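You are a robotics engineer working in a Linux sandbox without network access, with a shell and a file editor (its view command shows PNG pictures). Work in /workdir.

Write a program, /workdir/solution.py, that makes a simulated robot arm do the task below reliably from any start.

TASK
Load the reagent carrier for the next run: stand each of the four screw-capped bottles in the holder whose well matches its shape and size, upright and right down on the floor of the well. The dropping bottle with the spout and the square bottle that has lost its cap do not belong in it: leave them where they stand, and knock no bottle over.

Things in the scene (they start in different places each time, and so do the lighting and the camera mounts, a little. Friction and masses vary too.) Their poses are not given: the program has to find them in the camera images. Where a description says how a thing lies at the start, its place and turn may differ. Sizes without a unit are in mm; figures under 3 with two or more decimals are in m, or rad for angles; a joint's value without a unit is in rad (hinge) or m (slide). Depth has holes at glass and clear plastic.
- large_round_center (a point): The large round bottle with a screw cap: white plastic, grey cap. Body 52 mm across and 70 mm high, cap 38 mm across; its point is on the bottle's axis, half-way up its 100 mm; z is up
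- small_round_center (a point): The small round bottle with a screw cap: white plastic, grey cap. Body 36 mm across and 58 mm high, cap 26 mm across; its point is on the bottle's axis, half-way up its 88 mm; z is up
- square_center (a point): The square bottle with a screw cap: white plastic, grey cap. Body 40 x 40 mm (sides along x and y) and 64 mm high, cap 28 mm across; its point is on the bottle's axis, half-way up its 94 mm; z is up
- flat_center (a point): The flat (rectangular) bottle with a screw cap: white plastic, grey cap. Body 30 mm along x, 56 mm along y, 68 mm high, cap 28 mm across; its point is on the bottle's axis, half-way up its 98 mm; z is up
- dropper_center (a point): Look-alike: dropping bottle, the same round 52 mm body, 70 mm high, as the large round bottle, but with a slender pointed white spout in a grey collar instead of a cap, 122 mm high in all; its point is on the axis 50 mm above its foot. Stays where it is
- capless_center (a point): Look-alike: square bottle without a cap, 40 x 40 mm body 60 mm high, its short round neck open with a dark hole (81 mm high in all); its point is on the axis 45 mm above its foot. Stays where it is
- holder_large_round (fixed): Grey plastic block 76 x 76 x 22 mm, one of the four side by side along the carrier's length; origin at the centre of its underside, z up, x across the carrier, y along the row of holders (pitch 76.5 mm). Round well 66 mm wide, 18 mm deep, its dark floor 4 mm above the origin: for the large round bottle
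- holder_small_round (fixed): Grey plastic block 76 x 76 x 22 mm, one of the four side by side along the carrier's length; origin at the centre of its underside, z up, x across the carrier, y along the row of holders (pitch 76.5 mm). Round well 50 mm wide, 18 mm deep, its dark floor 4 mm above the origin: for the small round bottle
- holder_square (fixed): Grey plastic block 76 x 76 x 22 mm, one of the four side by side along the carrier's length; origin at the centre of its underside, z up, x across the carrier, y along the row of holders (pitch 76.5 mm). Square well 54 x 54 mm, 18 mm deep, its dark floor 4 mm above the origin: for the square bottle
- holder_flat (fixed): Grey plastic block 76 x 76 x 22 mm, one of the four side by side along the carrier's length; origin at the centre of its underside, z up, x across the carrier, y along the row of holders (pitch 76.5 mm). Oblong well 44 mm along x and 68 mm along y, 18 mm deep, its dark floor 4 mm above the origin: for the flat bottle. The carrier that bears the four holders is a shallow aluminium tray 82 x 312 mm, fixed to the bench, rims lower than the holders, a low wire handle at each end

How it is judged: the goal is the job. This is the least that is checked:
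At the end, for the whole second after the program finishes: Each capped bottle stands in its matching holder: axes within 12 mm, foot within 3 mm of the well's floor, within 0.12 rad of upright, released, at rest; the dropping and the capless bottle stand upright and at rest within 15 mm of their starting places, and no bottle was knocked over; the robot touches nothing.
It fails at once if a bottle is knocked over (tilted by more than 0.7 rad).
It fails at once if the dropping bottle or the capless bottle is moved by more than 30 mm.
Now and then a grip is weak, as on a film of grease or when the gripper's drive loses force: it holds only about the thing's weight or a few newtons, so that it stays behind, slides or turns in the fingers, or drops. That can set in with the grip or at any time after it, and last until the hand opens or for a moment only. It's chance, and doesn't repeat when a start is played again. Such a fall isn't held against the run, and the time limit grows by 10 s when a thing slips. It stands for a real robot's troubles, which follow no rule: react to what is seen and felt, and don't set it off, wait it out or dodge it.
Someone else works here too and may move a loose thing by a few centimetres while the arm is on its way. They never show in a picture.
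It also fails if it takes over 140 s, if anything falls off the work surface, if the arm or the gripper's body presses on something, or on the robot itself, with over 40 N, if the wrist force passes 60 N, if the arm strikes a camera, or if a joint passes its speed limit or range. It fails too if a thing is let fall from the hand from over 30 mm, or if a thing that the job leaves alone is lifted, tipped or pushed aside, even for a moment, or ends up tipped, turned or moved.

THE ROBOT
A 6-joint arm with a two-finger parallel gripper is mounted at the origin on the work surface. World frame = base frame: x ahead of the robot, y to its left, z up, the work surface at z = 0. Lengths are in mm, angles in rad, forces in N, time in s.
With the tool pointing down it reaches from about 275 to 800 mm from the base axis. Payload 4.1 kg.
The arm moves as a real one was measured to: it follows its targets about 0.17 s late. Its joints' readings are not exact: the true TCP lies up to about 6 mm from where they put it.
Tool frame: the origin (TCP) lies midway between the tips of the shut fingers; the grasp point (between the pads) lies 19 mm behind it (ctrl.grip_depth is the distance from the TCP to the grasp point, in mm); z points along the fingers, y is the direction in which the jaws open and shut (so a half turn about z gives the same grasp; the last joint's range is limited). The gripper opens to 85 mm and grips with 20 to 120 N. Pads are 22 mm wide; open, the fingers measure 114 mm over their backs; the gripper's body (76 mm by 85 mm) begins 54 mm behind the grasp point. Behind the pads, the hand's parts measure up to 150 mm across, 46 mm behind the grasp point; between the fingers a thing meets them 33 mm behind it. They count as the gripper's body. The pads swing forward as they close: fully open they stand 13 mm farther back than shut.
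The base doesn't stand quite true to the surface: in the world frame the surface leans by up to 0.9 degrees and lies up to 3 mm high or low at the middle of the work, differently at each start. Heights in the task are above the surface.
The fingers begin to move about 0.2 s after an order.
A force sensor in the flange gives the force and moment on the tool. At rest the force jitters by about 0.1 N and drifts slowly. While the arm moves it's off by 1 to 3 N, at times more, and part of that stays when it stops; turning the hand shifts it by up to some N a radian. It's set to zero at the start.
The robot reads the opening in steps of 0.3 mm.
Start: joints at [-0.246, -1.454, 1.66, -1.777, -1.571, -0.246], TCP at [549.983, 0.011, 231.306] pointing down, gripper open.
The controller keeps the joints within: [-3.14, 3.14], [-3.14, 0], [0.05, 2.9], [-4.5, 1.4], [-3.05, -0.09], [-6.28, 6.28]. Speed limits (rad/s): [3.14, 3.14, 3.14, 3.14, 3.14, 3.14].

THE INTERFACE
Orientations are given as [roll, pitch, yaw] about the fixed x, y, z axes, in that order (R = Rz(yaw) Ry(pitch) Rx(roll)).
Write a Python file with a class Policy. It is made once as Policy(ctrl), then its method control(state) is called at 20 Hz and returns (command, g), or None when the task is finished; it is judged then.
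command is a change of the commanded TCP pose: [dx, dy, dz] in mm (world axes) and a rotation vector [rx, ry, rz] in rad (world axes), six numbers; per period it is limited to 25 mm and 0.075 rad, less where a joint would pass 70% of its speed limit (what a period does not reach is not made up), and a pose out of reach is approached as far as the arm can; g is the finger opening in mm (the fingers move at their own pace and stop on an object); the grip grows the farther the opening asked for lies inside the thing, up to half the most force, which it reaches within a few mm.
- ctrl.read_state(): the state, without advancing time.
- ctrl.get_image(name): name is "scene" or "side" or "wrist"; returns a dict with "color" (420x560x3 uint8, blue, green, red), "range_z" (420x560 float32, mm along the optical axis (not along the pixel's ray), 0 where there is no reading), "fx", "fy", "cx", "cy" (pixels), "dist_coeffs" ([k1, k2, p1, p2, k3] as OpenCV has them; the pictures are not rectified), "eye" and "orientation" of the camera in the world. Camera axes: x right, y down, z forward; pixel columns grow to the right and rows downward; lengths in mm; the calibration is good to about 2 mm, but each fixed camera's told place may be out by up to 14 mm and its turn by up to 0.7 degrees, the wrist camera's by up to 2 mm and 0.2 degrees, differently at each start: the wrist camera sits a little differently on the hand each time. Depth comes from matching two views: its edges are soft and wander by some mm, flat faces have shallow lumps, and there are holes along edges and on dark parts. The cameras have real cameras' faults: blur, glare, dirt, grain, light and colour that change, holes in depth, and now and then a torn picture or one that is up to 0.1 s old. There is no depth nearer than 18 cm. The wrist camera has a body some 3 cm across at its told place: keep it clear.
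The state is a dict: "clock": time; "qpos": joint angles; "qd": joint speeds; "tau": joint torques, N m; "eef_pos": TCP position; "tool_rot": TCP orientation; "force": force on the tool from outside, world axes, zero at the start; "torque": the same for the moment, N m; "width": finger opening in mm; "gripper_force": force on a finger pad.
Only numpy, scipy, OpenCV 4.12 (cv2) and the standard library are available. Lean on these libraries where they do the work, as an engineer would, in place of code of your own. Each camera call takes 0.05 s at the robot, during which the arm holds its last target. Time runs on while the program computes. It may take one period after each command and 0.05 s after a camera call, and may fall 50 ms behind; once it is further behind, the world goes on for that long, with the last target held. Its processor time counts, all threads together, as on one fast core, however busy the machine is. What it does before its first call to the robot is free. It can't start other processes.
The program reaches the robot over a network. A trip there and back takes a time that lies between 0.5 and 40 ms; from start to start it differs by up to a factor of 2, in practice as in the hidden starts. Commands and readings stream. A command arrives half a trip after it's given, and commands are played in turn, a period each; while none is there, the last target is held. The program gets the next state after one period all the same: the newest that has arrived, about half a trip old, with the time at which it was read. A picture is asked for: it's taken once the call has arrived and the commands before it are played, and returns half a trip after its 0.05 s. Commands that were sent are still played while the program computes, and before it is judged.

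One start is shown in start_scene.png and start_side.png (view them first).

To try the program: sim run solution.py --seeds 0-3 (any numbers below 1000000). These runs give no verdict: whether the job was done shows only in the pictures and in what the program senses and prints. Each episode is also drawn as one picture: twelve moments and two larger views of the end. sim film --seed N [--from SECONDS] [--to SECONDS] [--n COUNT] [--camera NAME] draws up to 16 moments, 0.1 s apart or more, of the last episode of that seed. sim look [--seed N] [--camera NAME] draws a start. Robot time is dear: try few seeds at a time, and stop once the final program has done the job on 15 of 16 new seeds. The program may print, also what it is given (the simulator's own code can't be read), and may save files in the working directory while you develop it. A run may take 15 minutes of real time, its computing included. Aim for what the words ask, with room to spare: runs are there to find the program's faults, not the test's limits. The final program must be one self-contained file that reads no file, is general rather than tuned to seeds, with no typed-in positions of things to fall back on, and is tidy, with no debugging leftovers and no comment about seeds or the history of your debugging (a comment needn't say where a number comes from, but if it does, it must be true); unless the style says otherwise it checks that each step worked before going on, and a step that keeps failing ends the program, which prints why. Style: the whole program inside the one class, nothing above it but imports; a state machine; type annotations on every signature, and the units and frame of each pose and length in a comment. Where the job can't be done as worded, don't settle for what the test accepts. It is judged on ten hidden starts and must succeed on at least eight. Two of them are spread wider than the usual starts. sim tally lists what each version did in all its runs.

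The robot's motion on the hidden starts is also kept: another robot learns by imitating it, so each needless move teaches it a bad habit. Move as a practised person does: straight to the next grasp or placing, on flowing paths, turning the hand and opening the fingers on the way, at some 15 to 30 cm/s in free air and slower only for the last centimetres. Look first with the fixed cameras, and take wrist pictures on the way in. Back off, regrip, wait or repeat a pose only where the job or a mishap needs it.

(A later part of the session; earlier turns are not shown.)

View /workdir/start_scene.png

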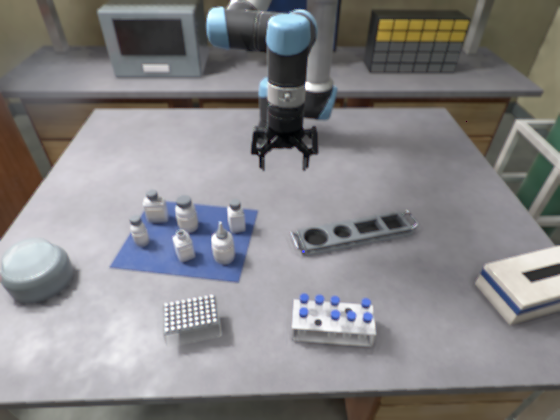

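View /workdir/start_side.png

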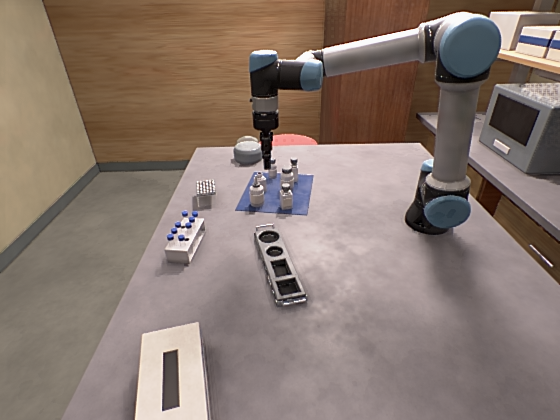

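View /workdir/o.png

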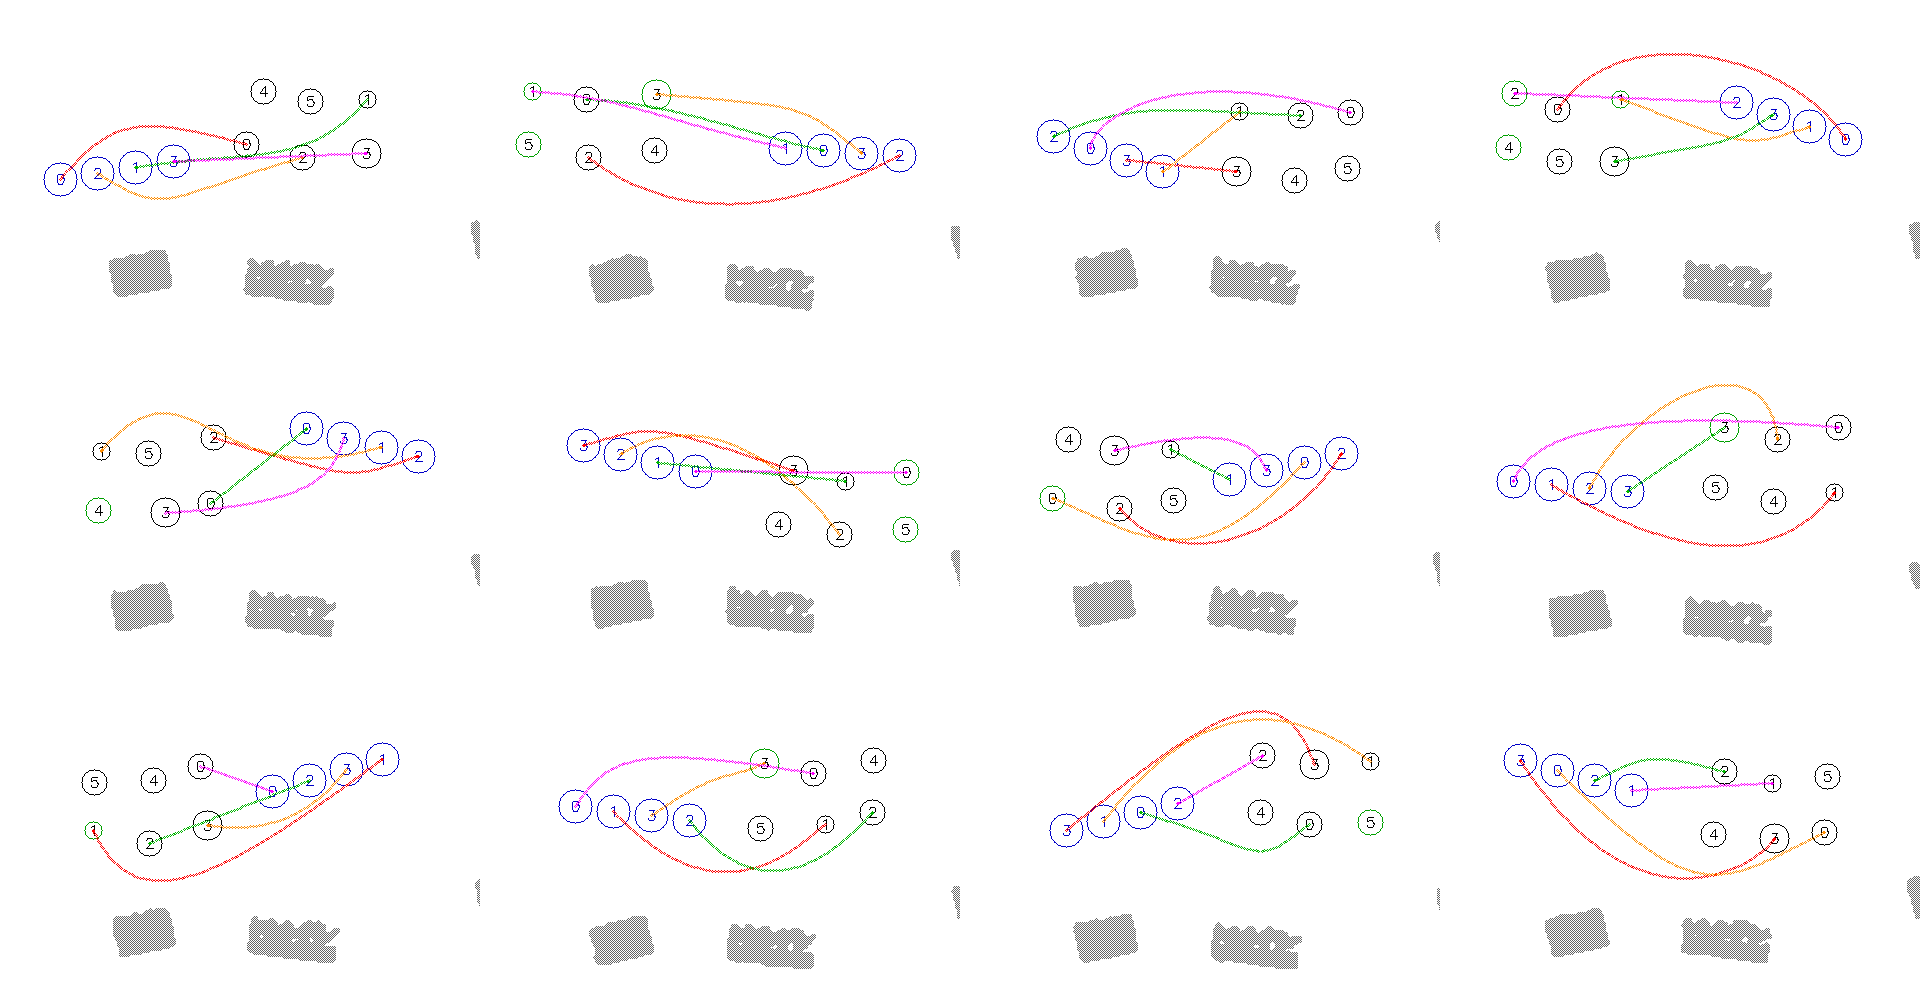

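```bash
cd /workdir; python3 mkdbg.py; sim run dbg.py --seeds 0-1; cat runs/r000.txt; cat > lg.py <<'E'
import pickle,sys,numpy as np
np.set_printoptions(suppress=True,precision=1,linewidth=170)
def load(n):
    L=[];I=[]
    with open(f'logs/r{int(n):03d}.pkl','rb') as f:
        while True:
            try: a,b=pickle.load(f)
            except EOFError: break
            L.append(a); I+=b
    return L,I
if __name__=='__main__':
    L,I=load(sys.argv[1])
    for st,p,g,s,k,t,_ in L:
        if float(sys.argv[2])<=st['clock']<=float(sys.argv[3]): print('%.2f'%st['clock'],s[:4],k,p[:3],'%.2f'%p[3],st['eef_pos'],'F',st['force'],'g %.1f w %.1f gf %.1f cpu %.0f'%(g,st['width'],st['gripper_force'],t*1e3))
E
python3 lg.py 0 1 7
```

```text
seed 0: ran (28.6 s, 0.16 s of it while the program computed)
  peaks (forces smoothed over 0.04 s; joint_speed as a share of its limit): {'wrist_N': 3.33, 'joint_speed': 0.46}
  printed:
    runs/r000
    All four bottles stand in their wells.
seed 1: ran (31.55 s, 0.18 s of it while the program computed)
  peaks (forces smoothed over 0.04 s; joint_speed as a share of its limit): {'wrist_N': 31.57, 'joint_speed': 0.2}
  printed:
    runs/r001
    All four bottles stand in their wells.
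seed 0 drawn, picture: /workdir/pics/film_19_0.png
seed 1 drawn, picture: /workdir/pics/film_19_1.png
2 run
0.0    carrier True [ 591.05 -246.81    0.19    0.16] [0 2 1 3] [array([11.  , 11.65, 12.29, 12.93])]
0.0    fit 0 451 [538.56  13.34 102.11  -0.04  -0.01  -0.  ] 0.08 tops [] 
0.0 APPROACH 0 [538.68  13.38  89.05   0.  ] w 85.5 gf 0.0 F [0. 0. 0.]
0.87    fit 0 814 [538.58  13.69 101.94   0.06  -0.01   0.  ] 0.08 tops [109.05] 
1.32 GRIP 0 [538.73  13.68  89.09   0.  ] w 68.0 gf 0.0 F [-1.11  0.59 -0.67]
1.42    WATCH [  0.     0.     0.     0.     0.     0.     0.     0.    46.52 -16.97   0.     0.  ]
1.82    route 47.0 380 415
1.82 CARRY 0 [ 609.38 -360.09   91.3     0.  ] w 36.8 gf 34.5 F [-0.2   0.45  3.02]
3.77    carrier True [ 591.22 -246.77    0.22    0.16] [0 2 1 3] [array([11.78, 12.25, 12.73, 13.21])]
3.77    fit 0 186 [ 542.84 -290.42  146.55    0.06   -0.02   -0.  ] 0.02 tops [] 
3.77    held [  0.     0.   -80.     0.06] [  1.87   0.52 -80.     0.06]
4.17    carrier True [ 590.55 -246.26    0.3     0.16] [0 2 1 3] [array([12.05, 12.46, 12.87, 13.28])]
4.17    fit 0 190 [ 593.88 -347.38  145.72    0.06   -0.02   -0.  ] 0.03 tops [] 
4.17    held [  1.87   0.52 -80.     0.06] [  1.92   0.36 -80.     0.06]
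4.83 RELEASE 0 [ 606.87 -359.91   92.08    0.  ] w 36.8 gf 34.7 F [-0.31  0.12 -1.36]
5.13 APPROACH 2 [565.06 125.25  84.12   0.  ] w 42.7 gf 0.0 F [-0.93 -0.04 -0.17]
5.68    carrier True [ 590.6  -245.96    0.19    0.16] [0 2 1 3] [array([12.02, 12.43, 12.84, 13.25])]
5.68    fit 0 950 [ 607.11 -359.61  107.54   -0.12   -0.02   -0.  ] 0.07 tops [] ('welloff', array([-1.66, -0.35]))
7.28    fit 2 539 [565.23 125.49  95.85   0.73   0.    -0.  ] 0.11 tops [104.09 104.15] 
7.89    fit 2 571 [565.17 125.95  95.9    0.76   0.01  -0.01] 0.11 tops [104.09 104.15 104.25] 
8.34 GRIP 2 [565.09 126.02  84.25   0.  ] w 58.0 gf 0.0 F [-0.69 -0.38  0.95]
8.85    route 47.0 411 423
8.85 CARRY 2 [ 596.66 -283.73   86.73   -0.6 ] w 26.8 gf 32.8 F [-0.57  0.43  1.94]
10.85    carrier True [ 591.3  -246.42    0.2     0.16] [0 2 1 3] [array([11.67, 12.34, 13.  , 13.67])]
10.85    fit 2 173 [ 625.63 -194.37  140.23    0.26   -0.01    0.  ] 0.04 tops [] 
10.85    held [  0.     0.   -74.     0.76] [  1.12   0.2  -74.     0.76]
11.25    carrier True [ 591.26 -246.02    0.14    0.16] [0 2 1 3] [array([11.87, 12.43, 12.99, 13.55])]
11.25    fit 2 186 [ 602.86 -267.61  138.88    0.17   -0.01   -0.  ] 0.03 tops [] 
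11.25    held [  1.12   0.2  -74.     0.76] [  1.06   0.39 -74.     0.75]
11.85 RELEASE 2 [ 596.19 -283.53   86.73   -0.59] w 26.8 gf 33.0 F [ 3.84 -2.43 -1.07]
12.15 APPROACH 1 [449.13 255.76  78.81  -0.59] w 32.8 gf 0.0 F [ 4.32 -2.11 -0.13]
12.7    carrier True [ 591.27 -245.9     0.03    0.16] [0 2 1 3] [array([11.73, 12.28, 12.82, 13.37])]
12.7    fit 2 649 [ 596.86 -283.56  101.37    0.17    0.01   -0.01] 0.1 tops [] ('welloff', array([-0.5,  0.1]))
14.61    fit 1 154 [449.93 256.89  89.63  -0.04  -0.     0.02] 0.1 tops [98.82 98.79] 
15.21    fit 1 420 [449.3  256.1   89.53  -0.1   -0.02  -0.01] 0.08 tops [98.82 98.79 98.74] 
15.67 GRIP 1 [449.52 256.18  78.79  -0.59] w 55.8 gf 0.0 F [ 4.67 -1.82 -1.06]
16.17    route 47.0 484 497
16.17 CARRY 1 [ 585.18 -208.14   81.29   -0.59] w 24.6 gf 32.0 F [ 3.61 -1.37  2.59]
18.47    carrier True [ 591.56 -246.64    0.4     0.16] [0 2 1 3] [array([11.  , 11.82, 12.65, 13.48])]
18.47    fit 1 141 [ 575.94 -109.81  134.6    -0.1    -0.01   -0.01] 0.02 tops [] 
18.47    held [  0.     0.   -68.     0.49] [  0.91   1.02 -68.     0.49]
18.88    carrier True [ 591.29 -246.04    0.22    0.16] [0 2 1 3] [array([11.33, 12.07, 12.81, 13.55])]
18.88    fit 1 137 [ 583.47 -188.34  133.63   -0.1    -0.     -0.  ] 0.03 tops [] 
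18.88    held [  0.91   1.02 -68.     0.49] [  0.91   0.96 -68.     0.49]
19.52 RELEASE 1 [ 583.9  -208.57   81.11   -0.59] w 24.6 gf 32.6 F [ 4.34 -2.04 -0.57]
19.82 APPROACH 3 [557.5  251.96  89.2   -0.59] w 30.6 gf 0.0 F [ 3.75 -1.72  0.64]
20.38    carrier True [ 591.37 -245.5     0.13    0.16] [0 2 1 3] [array([11.46, 12.13, 12.8 , 13.47])]
20.38    fit 1 499 [ 583.89 -207.67   95.34   -0.1    -0.02    0.01] 0.08 tops [] ('welloff', array([-1.33,  0.08]))
21.93    fit 3 574 [558.21 252.48  99.78   1.92   0.02   0.01] 0.12 tops [109.01 109.38] 
22.48    fit 3 531 [557.74 252.25  99.51   1.88   0.02  -0.01] 0.11 tops [109.01 109.38 109.37] 
22.98 GRIP 3 [557.56 252.38  89.38  -0.59] w 58.0 gf 0.0 F [ 2.87 -2.12 -0.25]
23.49    route 47.0 385 385
23.49 CARRY 3 [ 572.92 -132.24   91.78    0.83] w 26.8 gf 32.9 F [ 3.11 -1.35  2.6 ]
25.34    carrier True [ 591.47 -247.25    0.45    0.16] [0 2 1 3] [array([10.8 , 11.7 , 12.6 , 13.49])]
25.34    fit 3 113 [569.9  -41.37 144.29   3.03  -0.    -0.  ] 0.03 tops [] 
25.34    held [  0.     0.   -78.     2.47] [  0.57   0.43 -78.     2.47]
25.74    carrier True [ 591.4  -246.76    0.25    0.16] [0 2 1 3] [array([10.96, 11.78, 12.61, 13.43])]
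25.74    fit 3 113 [ 572.92 -119.81  142.33    3.27    0.     -0.01] 0.05 tops [] 
25.74    held [  0.57   0.43 -78.     2.47] [  0.79   0.58 -78.     2.47]
26.35 RELEASE 3 [ 573.21 -134.42   91.77    0.83] w 26.8 gf 33.1 F [-6.49 -1.7  -1.53]
26.65 INSPECT 3 [ 573.32 -133.44  175.75    0.83] w 32.8 gf 0.0 F [-6.98 -1.75 -0.07]
27.25    carrier True [ 591.13 -246.73    0.18    0.16] [0 2 1 3] [array([11.2 , 11.93, 12.66, 13.39])]
27.25    fit 3 635 [ 571.29 -132.99  105.06    0.16   -0.      0.02] 0.12 tops [] ('welloff', array([-1.68,  0.44]))
1.02 APPR 0 [538.7  13.7 106.6] 0.00 [539.2  13.  132.4] F [ 0.1  0.2 -0.4] g 68.0 w 68.0 gf 0.0 cpu 0
1.07 APPR 0 [538.7  13.7 102.1] 0.00 [539.1  13.2 125.7] F [-0.3  0.7  0.1] g 68.0 w 68.0 gf 0.0 cpu 0
1.12 APPR 0 [538.7  13.7  98.2] 0.00 [539.   13.4 119.4] F [-0.8  0.8 -0.7] g 68.0 w 68.0 gf 0.0 cpu 0
1.17 APPR 0 [538.7  13.7  94.8] 0.00 [538.9  13.5 113.6] F [-0.3  0.3 -0.4] g 68.0 w 68.0 gf 0.0 cpu 0
1.22 APPR 0 [538.7  13.7  91.9] 0.00 [538.8  13.6 108.3] F [ 0.8  0.4 -0.8] g 68.0 w 68.0 gf 0.0 cpu 0
1.27 APPR 0 [538.7  13.7  89.5] 0.00 [538.8  13.6 103.7] F [-0.2  0.2  0.1] g 68.0 w 68.0 gf 0.0 cpu 0
1.32 GRIP 0 [538.7  13.7  89.1] 0.00 [538.8  13.6  99.7] F [-1.1  0.6 -0.7] g 68.0 w 68.0 gf 0.0 cpu 0
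1.37 GRIP 0 [538.7  13.7  89.1] 0.00 [538.7  13.7  96.2] F [-0.7  1.4 -0.6] g 36.0 w 68.0 gf 0.0 cpu 0
1.42 GRIP 0 [538.7  13.7  89.1] 0.00 [538.7  13.7  93.4] F [-0.5  1.  -1.1] g 36.0 w 68.0 gf 0.0 cpu 45
1.52 GRIP 0 [538.7  13.7  89.1] 0.00 [538.7  13.7  90.3] F [-0.4  0.3  0.2] g 36.0 w 68.0 gf 0.0 cpu 0
1.57 GRIP 0 [538.7  13.7  89.1] 0.00 [538.7  13.7  89.8] F [-0.4  0.4  0. ] g 36.0 w 67.4 gf 0.0 cpu 0
1.62 GRIP 0 [538.7  13.7  89.1] 0.00 [538.7  13.7  89.5] F [-0.1  0.4  0.2] g 36.0 w 61.2 gf 0.0 cpu 0
1.68 GRIP 0 [538.7  13.7  89.1] 0.00 [538.7  13.7  89.3] F [-0.1  0.5 -0.1] g 36.0 w 53.7 gf 0.0 cpu 0
1.73 GRIP 0 [538.7  13.7  89.1] 0.00 [538.7  13.7  89.2] F [-0.1  0.7 -0.4] g 36.0 w 46.2 gf 0.0 cpu 0
1.77 GRIP 0 [538.7  13.7  89.1] 0.00 [538.7  13.7  89.2] F [ 0.1  1.  -0.1] g 36.0 w 38.7 gf 0.1 cpu 0
1.82 CARR 0 [538.7  13.7  89.1] 0.00 [538.9  13.7  89.3] F [-0.2  0.4  3. ] g 36.0 w 36.8 gf 34.5 cpu 15
1.88 CARR 0 [538.7  13.7  91.2] 0.00 [538.9  13.7  89.3] F [-0.5  0.5  3. ] g 36.0 w 36.8 gf 34.8 cpu 0
1.93 CARR 0 [538.7  13.7  95.6] 0.00 [538.9  13.7  89.3] F [0.2 0.5 2.4] g 36.0 w 36.8 gf 34.8 cpu 0
1.98 CARR 0 [538.7  13.7 102.2] 0.00 [538.7  13.7  89.5] F [ 0.4  0.3 -2. ] g 36.0 w 36.8 gf 34.7 cpu 0
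2.02 CARR 0 [538.7  13.7 111.1] 0.00 [538.6  13.7  90.7] F [ 0.1  1.  -3.1] g 36.0 w 36.8 gf 34.7 cpu 0
2.08 CARR 0 [538.7  13.5 120.5] 0.00 [538.5  13.7  93.3] F [-0.5  0.1 -3.1] g 36.0 w 36.8 gf 34.7 cpu 0
2.12 CARR 0 [538.3  12.1 127.6] 0.00 [538.5  13.7  97.9] F [-1.1  0.4 -3.5] g 36.0 w 36.8 gf 34.7 cpu 0
2.17 CARR 0 [537.4   8.7 131.6] 0.00 [538.6  13.6 104.1] F [-1.   0.5 -2.5] g 36.0 w 36.8 gf 34.7 cpu 0
2.23 CARR 0 [535.7   2.5 133.5] 0.00 [538.7  13.3 111.4] F [-1.2  0.4 -1.4] g 36.0 w 36.8 gf 34.7 cpu 0
2.27 CARR 0 [533.4  -6.2 133.7] 0.00 [538.6  12.3 118.4] F [-0.6  1.6 -0.6] g 36.0 w 36.8 gf 34.7 cpu 0
2.33 CARR 0 [530.6 -17.  133.6] 0.00 [538.  10. 124.] F [ 0.2  1.4 -0.9] g 36.0 w 36.8 gf 34.7 cpu 0
2.38 CARR 0 [527.8 -28.1 133.5] 0.00 [536.9   5.8 128. ] F [-0.9  1.4 -1. ] g 36.0 w 36.8 gf 34.7 cpu 0
2.42 CARR 0 [525.  -39.3 133.4] 0.00 [535.3  -0.4 130.5] F [-0.1  1.6 -1.1] g 36.0 w 36.8 gf 34.7 cpu 0
2.48 CARR 0 [522.3 -50.4 133.3] 0.00 [533.1  -8.4 131.8] F [-0.5  1.3 -1.7] g 36.0 w 36.8 gf 34.7 cpu 0
2.52 CARR 0 [519.6 -61.6 133.1] 0.00 [530.8 -17.7 132.6] F [-0.8  0.8 -0.7] g 36.0 w 36.8 gf 34.7 cpu 0
2.58 CARR 0 [517.1 -72.9 133. ] 0.00 [528.3 -27.9 132.9] F [-0.4  0.3 -0.7] g 36.0 w 36.8 gf 34.7 cpu 0
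2.62 CARR 0 [514.7 -84.1 132.9] 0.00 [525.7 -38.5 133. ] F [-0.2  0.2 -1.7] g 36.0 w 36.8 gf 34.7 cpu 0
2.67 CARR 0 [512.4 -95.4 132.8] 0.00 [523.  -49.3 133.1] F [-0.   1.3 -1.6] g 36.0 w 36.8 gf 34.7 cpu 0
2.73 CARR 0 [ 510.3 -106.7  132.7] 0.00 [520.5 -60.4 133. ] F [-0.   0.9 -2.6] g 36.0 w 36.8 gf 34.7 cpu 0
2.77 CARR 0 [ 508.3 -118.   132.6] 0.00 [518.1 -71.5 133. ] F [ 0.   1.3 -2.4] g 36.0 w 36.8 gf 34.7 cpu 0
2.83 CARR 0 [ 506.6 -129.4  132.5] 0.00 [515.6 -82.7 132.9] F [-0.5  0.7 -0.8] g 36.0 w 36.8 gf 34.7 cpu 0
2.88 CARR 0 [ 505.1 -140.8  132.3] 0.00 [513.4 -93.9 132.7] F [ 0.3  0.4 -1.7] g 36.0 w 36.8 gf 34.7 cpu 0
2.92 CARR 0 [ 504.  -152.2  132.2] 0.00 [ 511.3 -105.1  132.6] F [ 0.8  0.4 -1.9] g 36.0 w 36.8 gf 34.7 cpu 0
2.98 CARR 0 [ 503.2 -163.7  132.1] 0.00 [ 509.4 -116.4  132.5] F [-0.1  0.9 -1.6] g 36.0 w 36.8 gf 34.7 cpu 0
3.02 CARR 0 [ 502.8 -175.2  132. ] 0.00 [ 507.7 -127.8  132.4] F [-0.1 -0.5 -0.6] g 36.0 w 36.8 gf 34.7 cpu 0
3.08 CARR 0 [ 502.9 -186.7  131.9] 0.00 [ 506.2 -139.1  132.3] F [-0.3  1.4 -1. ] g 36.0 w 36.8 gf 34.7 cpu 0
3.12 CARR 0 [ 503.6 -198.1  131.8] 0.00 [ 505.1 -150.5  132.1] F [-0.5  0.2 -2.2] g 36.0 w 36.8 gf 34.7 cpu 0
3.17 CARR 0 [ 505.  -209.6  131.7] 0.00 [ 504.4 -162.   132.1] F [-1.1  0.5 -1.6] g 36.0 w 36.8 gf 34.7 cpu 0
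3.23 CARR 0 [ 507.  -220.9  131.6] 0.00 [ 504.1 -173.4  132. ] F [-0.6 -0.5 -0.3] g 36.0 w 36.8 gf 34.7 cpu 0
3.27 CARR 0 [ 509.9 -232.   131.5] 0.00 [ 504.2 -184.8  131.9] F [-0.7  0.8 -0.6] g 36.0 w 36.8 gf 34.7 cpu 0
3.33 CARR 0 [ 513.5 -242.9  131.4] 0.00 [ 505.  -196.2  131.8] F [ 0.2 -0.4 -1.7] g 36.0 w 36.8 gf 34.7 cpu 0
3.38 CARR 0 [ 517.9 -253.5  131.4] 0.00 [ 506.3 -207.6  131.8] F [-1.   0.1 -1.7] g 36.0 w 36.8 gf 34.7 cpu 0
3.42 CARR 0 [ 523.1 -263.8  131.3] 0.00 [ 508.4 -218.8  131.7] F [-1.2  0.  -1.2] g 36.0 w 36.8 gf 34.7 cpu 0
3.48 CARR 0 [ 528.9 -273.8  131.2] 0.00 [ 511.2 -229.9  131.7] F [-0.9  0.6 -1.6] g 36.0 w 36.8 gf 34.7 cpu 0
3.52 CARR 0 [ 535.2 -283.3  131.2] 0.00 [ 514.7 -240.7  131.6] F [-0.2  0.7 -2.1] g 36.0 w 36.8 gf 34.7 cpu 0
3.58 CARR 0 [ 542.1 -292.5  131.1] 0.00 [ 518.9 -251.3  131.5] F [-0.8  0.3 -1.8] g 36.0 w 36.8 gf 34.7 cpu 0
3.62 CARR 0 [ 549.4 -301.4  131.1] 0.00 [ 523.8 -261.6  131.5] F [-1.2 -0.3 -2.4] g 36.0 w 36.8 gf 34.7 cpu 0
3.67 CARR 0 [ 557.  -310.1  131. ] 0.00 [ 529.4 -271.6  131.5] F [-1.8  0.6 -1.5] g 36.0 w 36.8 gf 34.7 cpu 0
3.73 CARR 0 [ 564.9 -318.4  131. ] 0.00 [ 535.6 -281.2  131.4] F [-1.8  0.1 -1.6] g 36.0 w 36.8 gf 34.7 cpu 0
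3.77 CARR 0 [ 572.  -326.9  131.2] 0.00 [ 542.2 -290.6  131.4] F [-0.6 -0.6 -0.8] g 36.0 w 36.8 gf 34.7 cpu 20
3.88 CARR 0 [ 579.8 -335.   131.2] 0.00 [ 555.3 -307.1  131.2] F [ 0.5  0.  -1.5] g 36.0 w 36.8 gf 34.7 cpu 0
3.92 CARR 0 [ 588.1 -342.9  131.2] 0.00 [ 560.5 -313.2  131.1] F [-1.9  1.4 -1.8] g 36.0 w 36.8 gf 34.7 cpu 0
3.98 CARR 0 [ 595.6 -349.8  131.2] 0.00 [ 566.3 -319.8  131.1] F [-0.9  0.7 -1.6] g 36.0 w 36.8 gf 34.7 cpu 0
4.03 CARR 0 [ 601.5 -355.1  130.2] 0.00 [ 572.8 -326.9  131.3] F [-0.9  1.7 -1.3] g 36.0 w 36.8 gf 34.7 cpu 0
4.08 CARR 0 [ 605.3 -358.4  127.4] 0.00 [ 580.  -334.3  131.4] F [-0.1 -0.2 -0.7] g 36.0 w 36.8 gf 34.7 cpu 0
4.12 CARR 0 [ 607.1 -360.   122.2] 0.00 [ 587.1 -341.3  131.3] F [ 0.2 -1.5 -1.2] g 36.0 w 36.8 gf 34.7 cpu 1
4.17 CARR 0 [ 607.1 -360.1  117.4] 0.00 [ 593.4 -347.4  130.5] F [ 0.1 -0.8 -0.8] g 36.0 w 36.8 gf 34.7 cpu 19
4.28 CARR 0 [ 607.  -360.   113.1] 0.00 [ 602.4 -355.8  125.8] F [ 0.1 -0.1 -2. ] g 36.0 w 36.8 gf 34.7 cpu 0
4.33 CARR 0 [ 606.9 -359.9  109.4] 0.00 [ 604.4 -357.7  123.4] F [-0.8  0.1 -1.3] g 36.0 w 36.8 gf 34.7 cpu 0
4.38 CARR 0 [ 606.9 -359.9  106.1] 0.00 [ 605.6 -358.8  120.5] F [-1.2  0.1 -1.3] g 36.0 w 36.8 gf 34.7 cpu 0
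4.43 CARR 0 [ 606.9 -359.9  103.3] 0.00 [ 606.2 -359.3  117. ] F [-0.3  0.8 -1. ] g 36.0 w 36.8 gf 34.7 cpu 0
4.48 CARR 0 [ 606.9 -359.9  100.9] 0.00 [ 606.5 -359.6  113.4] F [-0.5  0.8 -0.8] g 36.0 w 36.8 gf 34.7 cpu 0
4.53 CARR 0 [ 606.9 -359.9   98.9] 0.00 [ 606.6 -359.7  110. ] F [-0.2  0.5 -1.2] g 36.0 w 36.8 gf 34.7 cpu 0
4.58 CARR 0 [ 606.9 -359.9   97.1] 0.00 [ 606.7 -359.8  106.9] F [-0.1  0.1 -1.3] g 36.0 w 36.8 gf 34.7 cpu 0
4.63 CARR 0 [ 606.9 -359.9   95.6] 0.00 [ 606.8 -359.8  104.1] F [-0.6  0.5 -1.3] g 36.0 w 36.8 gf 34.7 cpu 0
4.68 CARR 0 [ 606.9 -359.9   94.2] 0.00 [ 606.8 -359.9  101.7] F [-0.9 -0.4 -0.8] g 36.0 w 36.8 gf 34.7 cpu 0
4.73 CARR 0 [ 606.9 -359.9   93.1] 0.00 [ 606.8 -359.9   99.5] F [-0.1  0.  -1. ] g 36.0 w 36.8 gf 34.7 cpu 0
4.78 CARR 0 [ 606.9 -359.9   92.1] 0.00 [ 606.8 -359.8   97.7] F [-0.7 -0.1 -1.6] g 36.0 w 36.8 gf 34.7 cpu 0
4.83 RELE 0 [ 606.9 -359.9   92.1] 0.00 [ 606.8 -359.8   96. ] F [-0.3  0.1 -1.4] g 36.0 w 36.8 gf 34.7 cpu 0
4.88 RELE 0 [ 606.9 -359.9   92.1] 0.00 [ 606.8 -359.8   94.6] F [-0.4  0.1 -1.2] g 60.0 w 36.8 gf 34.7 cpu 0
4.93 RELE 0 [ 606.9 -359.9   92.1] 0.00 [ 606.8 -359.8   93.5] F [-0.1  1.  -1.6] g 60.0 w 36.8 gf 34.7 cpu 0
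4.98 RELE 0 [ 606.9 -359.9   92.1] 0.00 [ 606.8 -359.8   92.8] F [-0.4  0.3 -1.7] g 60.0 w 36.8 gf 34.7 cpu 0
5.03 RELE 0 [ 606.9 -359.9   92.1] 0.00 [ 606.8 -359.9   92.5] F [-0.6  0.5  1. ] g 60.0 w 36.8 gf 35.0 cpu 0
5.08 RELE 0 [ 606.9 -359.9   92.1] 0.00 [ 606.9 -359.9   92.4] F [-1.   0.7  2.4] g 60.0 w 36.8 gf 35.0 cpu 0
5.13 APPR 2 [ 606.9 -359.9   92.1] 0.00 [ 606.9 -359.9   92.3] F [-0.9 -0.  -0.2] g 60.0 w 42.7 gf 0.0 cpu 6
5.18 APPR 2 [ 606.9 -359.9   94.2] 0.00 [ 606.9 -359.9   92.2] F [-0.7  0.1 -0.1] g 60.0 w 49.9 gf 0.0 cpu 0
5.23 APPR 2 [ 606.9 -359.9   98.6] 0.00 [ 606.9 -359.9   92.1] F [-0.7 -0.2  0.2] g 60.0 w 57.4 gf 0.0 cpu 0
5.28 APPR 2 [ 606.9 -359.9  105.2] 0.00 [ 606.8 -359.9   92.4] F [-0.5 -0.2 -0.7] g 60.0 w 59.9 gf 0.0 cpu 0
5.33 APPR 2 [ 606.9 -359.9  114.1] 0.00 [ 606.8 -359.8   93.6] F [-0.8  0.4 -1.6] g 60.0 w 59.9 gf 0.0 cpu 0
5.38 APPR 2 [ 606.9 -359.9  125.2] 0.00 [ 606.7 -359.8   96.3] F [-0.2  0.9 -0.9] g 60.0 w 59.9 gf 0.0 cpu 0
5.43 APPR 2 [ 606.9 -359.9  138.4] 0.00 [ 606.7 -359.8  100.8] F [-0.3 -0.5 -1.9] g 60.0 w 59.9 gf 0.0 cpu 1
5.48 APPR 2 [ 606.9 -359.9  151.8] 0.00 [ 606.8 -359.8  107.4] F [-0.4 -0.2 -2.1] g 60.0 w 59.9 gf 0.0 cpu 0
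5.53 APPR 2 [ 606.8 -359.1  163.7] 0.00 [ 606.8 -359.9  116. ] F [-0.1 -0.1 -1.6] g 60.0 w 59.9 gf 0.0 cpu 0
5.58 APPR 2 [ 606.6 -356.6  173. ] 0.00 [ 606.9 -360.   126.5] F [-1.1 -0.  -0.9] g 60.0 w 59.9 gf 0.0 cpu 0
5.63 APPR 2 [ 606.2 -352.2  179.1] 0.00 [ 607.1 -359.9  138. ] F [-1.2  0.6 -0.5] g 60.0 w 59.9 gf 0.0 cpu 0
5.68 APPR 2 [ 605.6 -345.1  182.8] 0.00 [ 607.1 -359.4  149.5] F [-0.1 -0.4  0.4] g 58.0 w 59.9 gf 0.0 cpu 23
5.78 APPR 2 [ 604.7 -334.9  184.7] 0.00 [ 606.9 -356.   167.9] F [ 0.2 -0.8  1.3] g 58.0 w 59.9 gf 0.0 cpu 0
5.83 APPR 2 [ 603.6 -322.4  185.1] 0.00 [ 606.6 -353.4  173.4] F [ 0.3 -1.  -0.4] g 58.0 w 59.9 gf 0.0 cpu 0
5.88 APPR 2 [ 602.5 -309.   185.1] 0.00 [ 606.  -348.8  177.5] F [ 0.  -2.3  0.7] g 58.0 w 59.9 gf 0.0 cpu 0
5.93 APPR 2 [ 601.3 -295.5  185.1] 0.00 [ 605.4 -341.8  180.5] F [ 0.7 -0.9  0.5] g 58.0 w 59.9 gf 0.0 cpu 0
5.98 APPR 2 [ 600.2 -282.1  185.1] 0.00 [ 604.7 -332.4  182.5] F [-0.   0.1  0.8] g 58.0 w 58.0 gf 0.0 cpu 0
6.03 APPR 2 [ 599.  -268.6  185.1] 0.00 [ 603.8 -321.4  183.7] F [ 0.3 -0.6  0.1] g 58.0 w 58.0 gf 0.0 cpu 0
6.08 APPR 2 [ 597.8 -255.2  185.1] 0.00 [ 602.9 -309.3  184.4] F [-0.4  0.6 -1. ] g 58.0 w 58.0 gf 0.0 cpu 0
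6.13 APPR 2 [ 596.7 -241.7  185.1] 0.00 [ 601.9 -296.5  184.8] F [-1.2 -1.  -0.3] g 58.0 w 58.0 gf 0.0 cpu 0
6.18 APPR 2 [ 595.5 -228.3  185.1] 0.00 [ 600.8 -283.5  185. ] F [-0.5 -0.6  0.4] g 58.0 w 58.0 gf 0.0 cpu 0
6.23 APPR 2 [ 594.4 -214.8  185.1] 0.00 [ 599.7 -270.2  185.1] F [-1.3 -0.7 -0.1] g 58.0 w 58.0 gf 0.0 cpu 1
6.28 APPR 2 [ 593.2 -201.4  185.1] 0.00 [ 598.6 -256.9  185.2] F [-1.5 -0.3 -0.2] g 58.0 w 58.0 gf 0.0 cpu 0
6.33 APPR 2 [ 592.  -187.9  185.1] 0.00 [ 597.4 -243.5  185.2] F [-0.6 -0.8  0.3] g 58.0 w 58.0 gf 0.0 cpu 0
6.38 APPR 2 [ 590.9 -174.5  185.1] 0.00 [ 596.3 -230.   185.2] F [-0.7 -0.7  0.1] g 58.0 w 58.0 gf 0.0 cpu 0
6.43 APPR 2 [ 589.7 -161.   185.1] 0.00 [ 595.1 -216.6  185.3] F [-0.5 -0.3 -0.8] g 58.0 w 58.0 gf 0.0 cpu 0
6.48 APPR 2 [ 588.6 -147.6  185.1] 0.00 [ 594.  -203.2  185.3] F [-1.  -0.7 -0.1] g 58.0 w 58.0 gf 0.0 cpu 0
6.53 APPR 2 [ 587.4 -134.1  185.1] 0.00 [ 592.8 -189.7  185.3] F [-1.3 -1.2 -0.2] g 58.0 w 58.0 gf 0.0 cpu 0
6.58 APPR 2 [ 586.3 -120.7  185.1] 0.00 [ 591.7 -176.3  185.2] F [-1.  -0.4 -0.4] g 58.0 w 58.0 gf 0.0 cpu 0
6.63 APPR 2 [ 585.1 -107.2  185.1] 0.00 [ 590.5 -162.8  185.2] F [-0.5  0.1 -0.3] g 58.0 w 58.0 gf 0.0 cpu 0
6.68 APPR 2 [583.9 -93.8 185.1] 0.00 [ 589.3 -149.4  185.2] F [ 1.1 -0.3 -0. ] g 58.0 w 58.0 gf 0.0 cpu 0
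6.73 APPR 2 [582.8 -80.3 185.1] 0.00 [ 588.2 -135.9  185.2] F [-0.5 -1.  -0.1] g 58.0 w 58.0 gf 0.0 cpu 0
6.78 APPR 2 [581.6 -66.9 185.1] 0.00 [ 587.  -122.5  185.2] F [-1.1 -1.  -0.3] g 58.0 w 58.0 gf 0.0 cpu 0
6.83 APPR 2 [580.5 -53.4 185.1] 0.00 [ 585.9 -109.   185.2] F [ 0.1 -0.6 -0.4] g 58.0 w 58.0 gf 0.0 cpu 0
6.88 APPR 2 [579.3 -40.  185.1] 0.00 [584.7 -95.6 185.2] F [ 1.  -0.2  1.1] g 58.0 w 58.0 gf 0.0 cpu 0
6.93 APPR 2 [578.1 -26.5 185.1] 0.00 [583.5 -82.1 185.2] F [-0.2 -0.   0.4] g 58.0 w 58.0 gf 0.0 cpu 0
6.98 APPR 2 [577.  -13.1 185.1] 0.00 [582.4 -68.7 185.2] F [-0.4  0.  -0.4] g 58.0 w 58.0 gf 0.0 cpu 0
```

View /workdir/pics/film_19_0.png

```bash
cd /workdir; cat runs/r001.txt; cat > t3.py <<'E'
from lg import load
import cv2,numpy as np,sys
L,I=load(sys.argv[1]); a,b=float(sys.argv[2]),float(sys.argv[3]); ims=[]
for t,n,im in I:
    if a<=t<=b:
        c=im['color'].copy(); cv2.putText(c,'%.2f'%t,(5,20),0,.7,(0,0,255),2); ims.append(c)
ims=ims[:12]
while len(ims)%3: ims.append(ims[0]*0)
cv2.imwrite('o.png',np.vstack([np.hstack(ims[i:i+3]) for i in range(0,len(ims),3)]))
E
python3 t3.py 0 0 9
```

View /workdir/o.png

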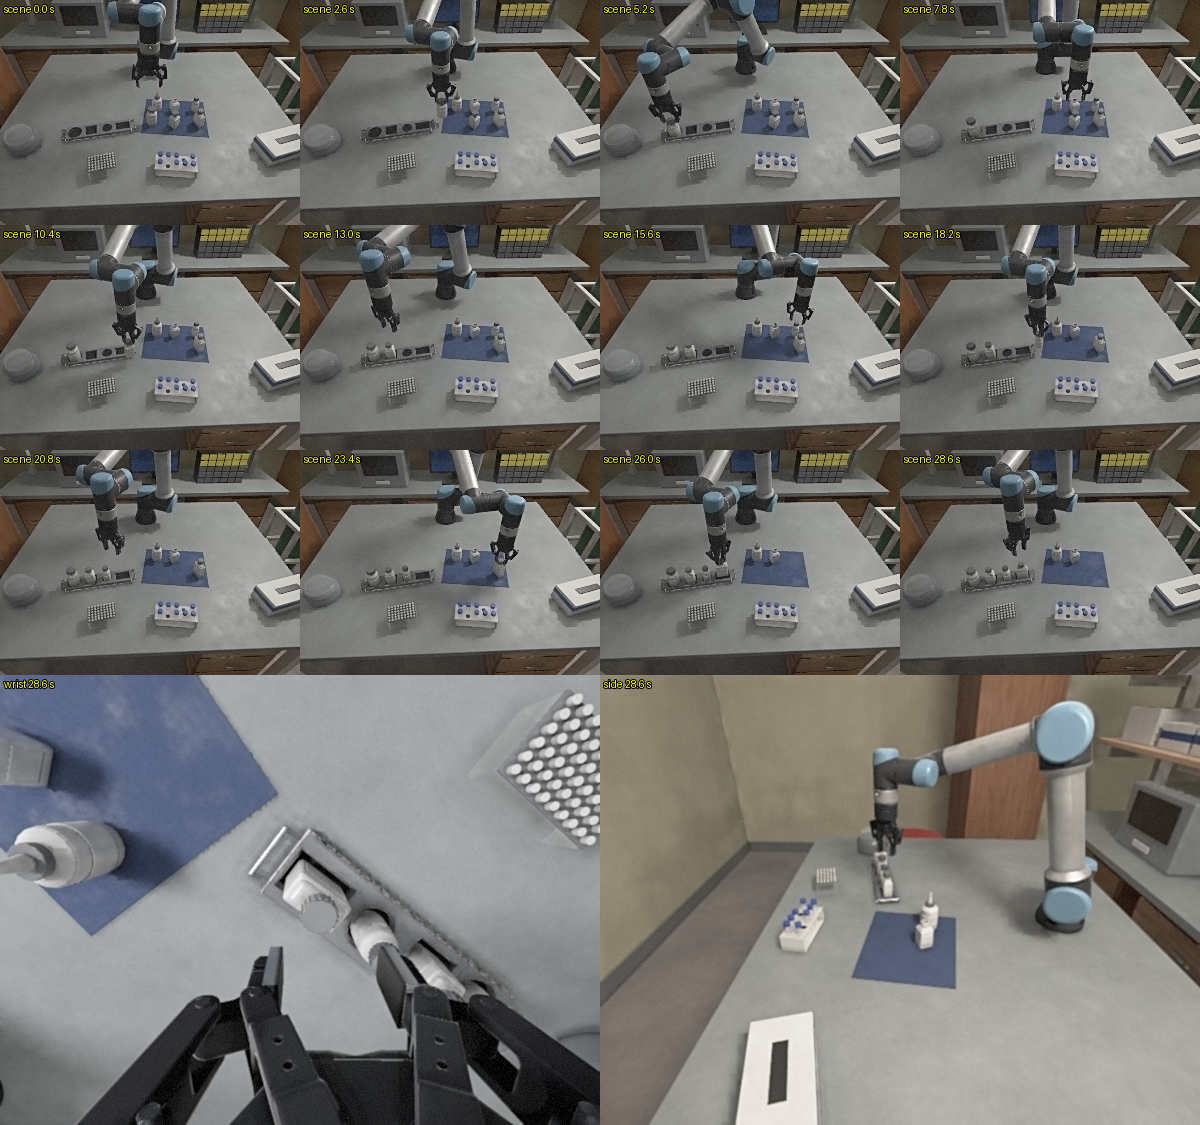

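```text
0.0    carrier True [553.61 244.99   0.38  -0.07] [1 0 3 2] [array([11.82, 11.44, 11.06, 10.68])]
0.0    fit 0 655 [ 449.07 -266.12  101.32   -0.1    -0.02   -0.02] 0.12 tops [] 
0.0 APPROACH 2 [ 565.79 -262.73   80.69   -0.  ] w 85.5 gf 0.0 F [0. 0. 0.]
1.19    fit 2 544 [ 566.17 -263.76   95.24    0.16   -0.     -0.01] 0.12 tops [100.69] 
1.79    fit 2 565 [ 566.48 -263.85   95.25    0.17    0.01    0.01] 0.1 tops [100.69 101.04] 
2.24 GRIP 2 [ 566.41 -263.95   80.69   -0.  ] w 58.0 gf 0.0 F [1.23 0.92 0.13]
2.75    route 47.0 623 661
2.75 CARRY 2 [561.23 359.48  84.98  -0.23] w 26.8 gf 32.9 F [-0.    1.09  1.37]
5.8    carrier True [554.2  246.54   0.27  -0.06] [1 0 3 2] [array([11.91, 11.94, 11.97, 12.01])]
5.8    fit 2 211 [601.3  276.54 139.84  -0.04   0.     0.  ] 0.03 tops [] 
5.8    held [  0.     0.   -74.     0.17] [  0.46  -0.3  -74.     0.17]
6.2    carrier True [554.09 246.49   0.27  -0.06] [1 0 3 2] [array([11.81, 11.9 , 12.  , 12.1 ])]
6.2    fit 2 209 [569.44 347.24 138.53  -0.06   0.    -0.  ] 0.02 tops [] 
6.2    held [  0.46  -0.3  -74.     0.17] [  0.4    0.41 -74.     0.18]
6.8 RELEASE 2 [561.04 360.7   86.31  -0.24] w 26.8 gf 33.1 F [-0.57  0.14 -1.25]
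7.1 APPROACH 3 [ 439.41 -125.51   85.29   -0.24] w 32.8 gf 0.0 F [-0.46 -0.4   0.34]
7.65    carrier True [554.06 246.45   0.27  -0.06] [1 0 3 2] [array([11.8 , 11.9 , 12.  , 12.11])]
7.65    fit 2 670 [560.63 360.66 100.88  -0.06  -0.    -0.  ] 0.11 tops [] ('welloff', array([-0.86, -0.3 ]))
9.3    fit 3 557 [ 440.48 -124.92   99.      2.21    0.01    0.01] 0.13 tops [105.29] 
9.91    fit 3 550 [ 440.09 -125.26   99.24    2.19    0.03    0.01] 0.1 tops [105.29 105.42] 
10.36 GRIP 3 [ 439.83 -125.36   85.42   -0.24] w 58.0 gf 0.0 F [-0.23 -0.37  0.16]
10.86    route 47.0 426 438
10.86 CARRY 3 [556.53 284.62  90.3    0.64] w 26.8 gf 32.1 F [0.06 0.57 2.53]
12.91    carrier True [552.78 245.8    0.16  -0.07] [1 0 3 2] [array([11.81, 11.67, 11.54, 11.4 ])]
12.91    fit 3 100 [498.77 208.59 144.8    2.94   0.01   0.  ] 0.02 tops [] 
12.91    held [  0.     0.   -78.     2.43] [  0.26   1.78 -78.     2.46]
13.32    carrier True [552.3  245.61   0.19  -0.06] [1 0 3 2] [array([11.85, 11.8 , 11.74, 11.69])]
13.32    fit 3 119 [542.96 268.13 143.61   3.05   0.     0.  ] 0.06 tops [] 
13.32    held [  0.26   1.78 -78.     2.46] [  0.35   1.83 -78.     2.45]
13.92 RELEASE 3 [555.53 282.1   90.04   0.63] w 26.5 gf 28.9 F [-1.92  0.78 24.23]
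14.22 APPROACH 0 [ 449.56 -265.8    88.3     0.63] w 32.4 gf 0.0 F [ 2.62  3.4  -0.13]
14.72    carrier True [552.47 245.85   0.18  -0.06] [1 0 3 2] [array([11.93, 11.88, 11.84, 11.8 ])]
14.72    fit 3 662 [555.07 283.84 105.01  -0.07   0.03   0.01] 0.11 tops [] ('welloff', array([ 0.17, -0.19]))
16.57    fit 0 275 [ 446.23 -267.24  101.23   -0.06   -0.02   -0.02] 0.1 tops [108.3  108.33 107.93] 
17.18    fit 0 751 [ 447.95 -266.57  101.21   -0.06   -0.01    0.01] 0.08 tops [108.33 107.93 108.48] 
17.62 GRIP 0 [ 448.01 -266.63   87.93    0.63] w 68.0 gf 0.0 F [ 1.52  3.59 -0.05]
18.12    route 47.0 485 486
18.12 CARRY 0 [550.04 207.68  92.1    0.63] w 36.8 gf 33.8 F [2.08 3.21 4.71]
20.38    carrier True [553.12 244.82   0.21  -0.07] [1 0 3 2] [array([11.66, 11.38, 11.1 , 10.82])]
20.38    fit 0 160 [522.08 111.82 147.    -0.06   0.     0.  ] 0.03 tops [] 
20.38    held [  0.     0.   -80.    -0.69] [  0.6    0.81 -80.    -0.69]
20.83    carrier True [552.52 245.15   0.12  -0.06] [1 0 3 2] [array([11.78, 11.61, 11.44, 11.27])]
20.83    fit 0 167 [547.36 192.43 144.57  -0.06   0.     0.  ] 0.03 tops [] 
20.83    held [  0.6    0.81 -80.    -0.69] [  0.76   0.7  -80.    -0.69]
21.43 RELEASE 0 [549.84 205.96  91.91   0.63] w 36.8 gf 34.5 F [ 2.05  3.01 -1.31]
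21.73 APPROACH 1 [ 433.05 -375.66   76.57    0.8 ] w 42.7 gf 0.0 F [2.12 3.11 0.71]
22.28    carrier True [552.48 245.01   0.09  -0.06] [1 0 3 2] [array([11.87, 11.72, 11.57, 11.41])]
22.28    fit 0 917 [549.63 205.67 106.96  -0.06  -0.01  -0.  ] 0.09 tops [] ('welloff', array([-0.41, -1.16]))
24.28    fit 1 244 [ 431.04 -376.89   89.61    0.04   -0.01   -0.01] 0.12 tops [96.57] 
24.88    fit 1 409 [ 431.13 -376.54   89.31    0.04   -0.01    0.01] 0.09 tops [96.57 97.  ] 
25.34 GRIP 1 [ 431.18 -376.59   76.57    0.8 ] w 55.8 gf 0.0 F [ 2.14  4.13 -0.19]
25.84    route 47.0 520 521
25.84 CARRY 1 [545.18 130.49  80.08   0.8 ] w 24.6 gf 31.8 F [2.61 4.93 2.23]
28.24    carrier True [551.93 243.95   0.29  -0.06] [1 0 3 2] [array([11.31, 10.86, 10.41,  9.96])]
28.24    fit 1 136 [521.41  33.29 135.34   0.04   0.01  -0.  ] 0.04 tops [] 
28.24    held [  0.     0.   -68.    -0.76] [  0.4    1.39 -68.    -0.76]
28.69    carrier True [551.87 244.54   0.14  -0.06] [1 0 3 2] [array([11.53, 11.27, 11.01, 10.75])]
28.69    fit 1 128 [542.68 115.07 133.14   0.04   0.     0.  ] 0.04 tops [] 
28.69    held [  0.4    1.39 -68.    -0.76] [  0.53   1.35 -68.    -0.76]
29.3 RELEASE 1 [545.6  128.67  79.83   0.8 ] w 24.6 gf 32.5 F [ 1.4   4.27 -0.42]
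29.6 INSPECT 1 [544.99 129.99 174.44   0.8 ] w 30.6 gf 0.1 F [2.77 4.26 0.88]
30.2    carrier True [552.37 244.57   0.08  -0.07] [1 0 3 2] [array([11.62, 11.4 , 11.19, 10.97])]
30.2    fit 1 459 [544.94 128.14  95.02  -0.06  -0.01  -0.  ] 0.09 tops [] ('welloff', array([ 0.27, -1.94]))
```

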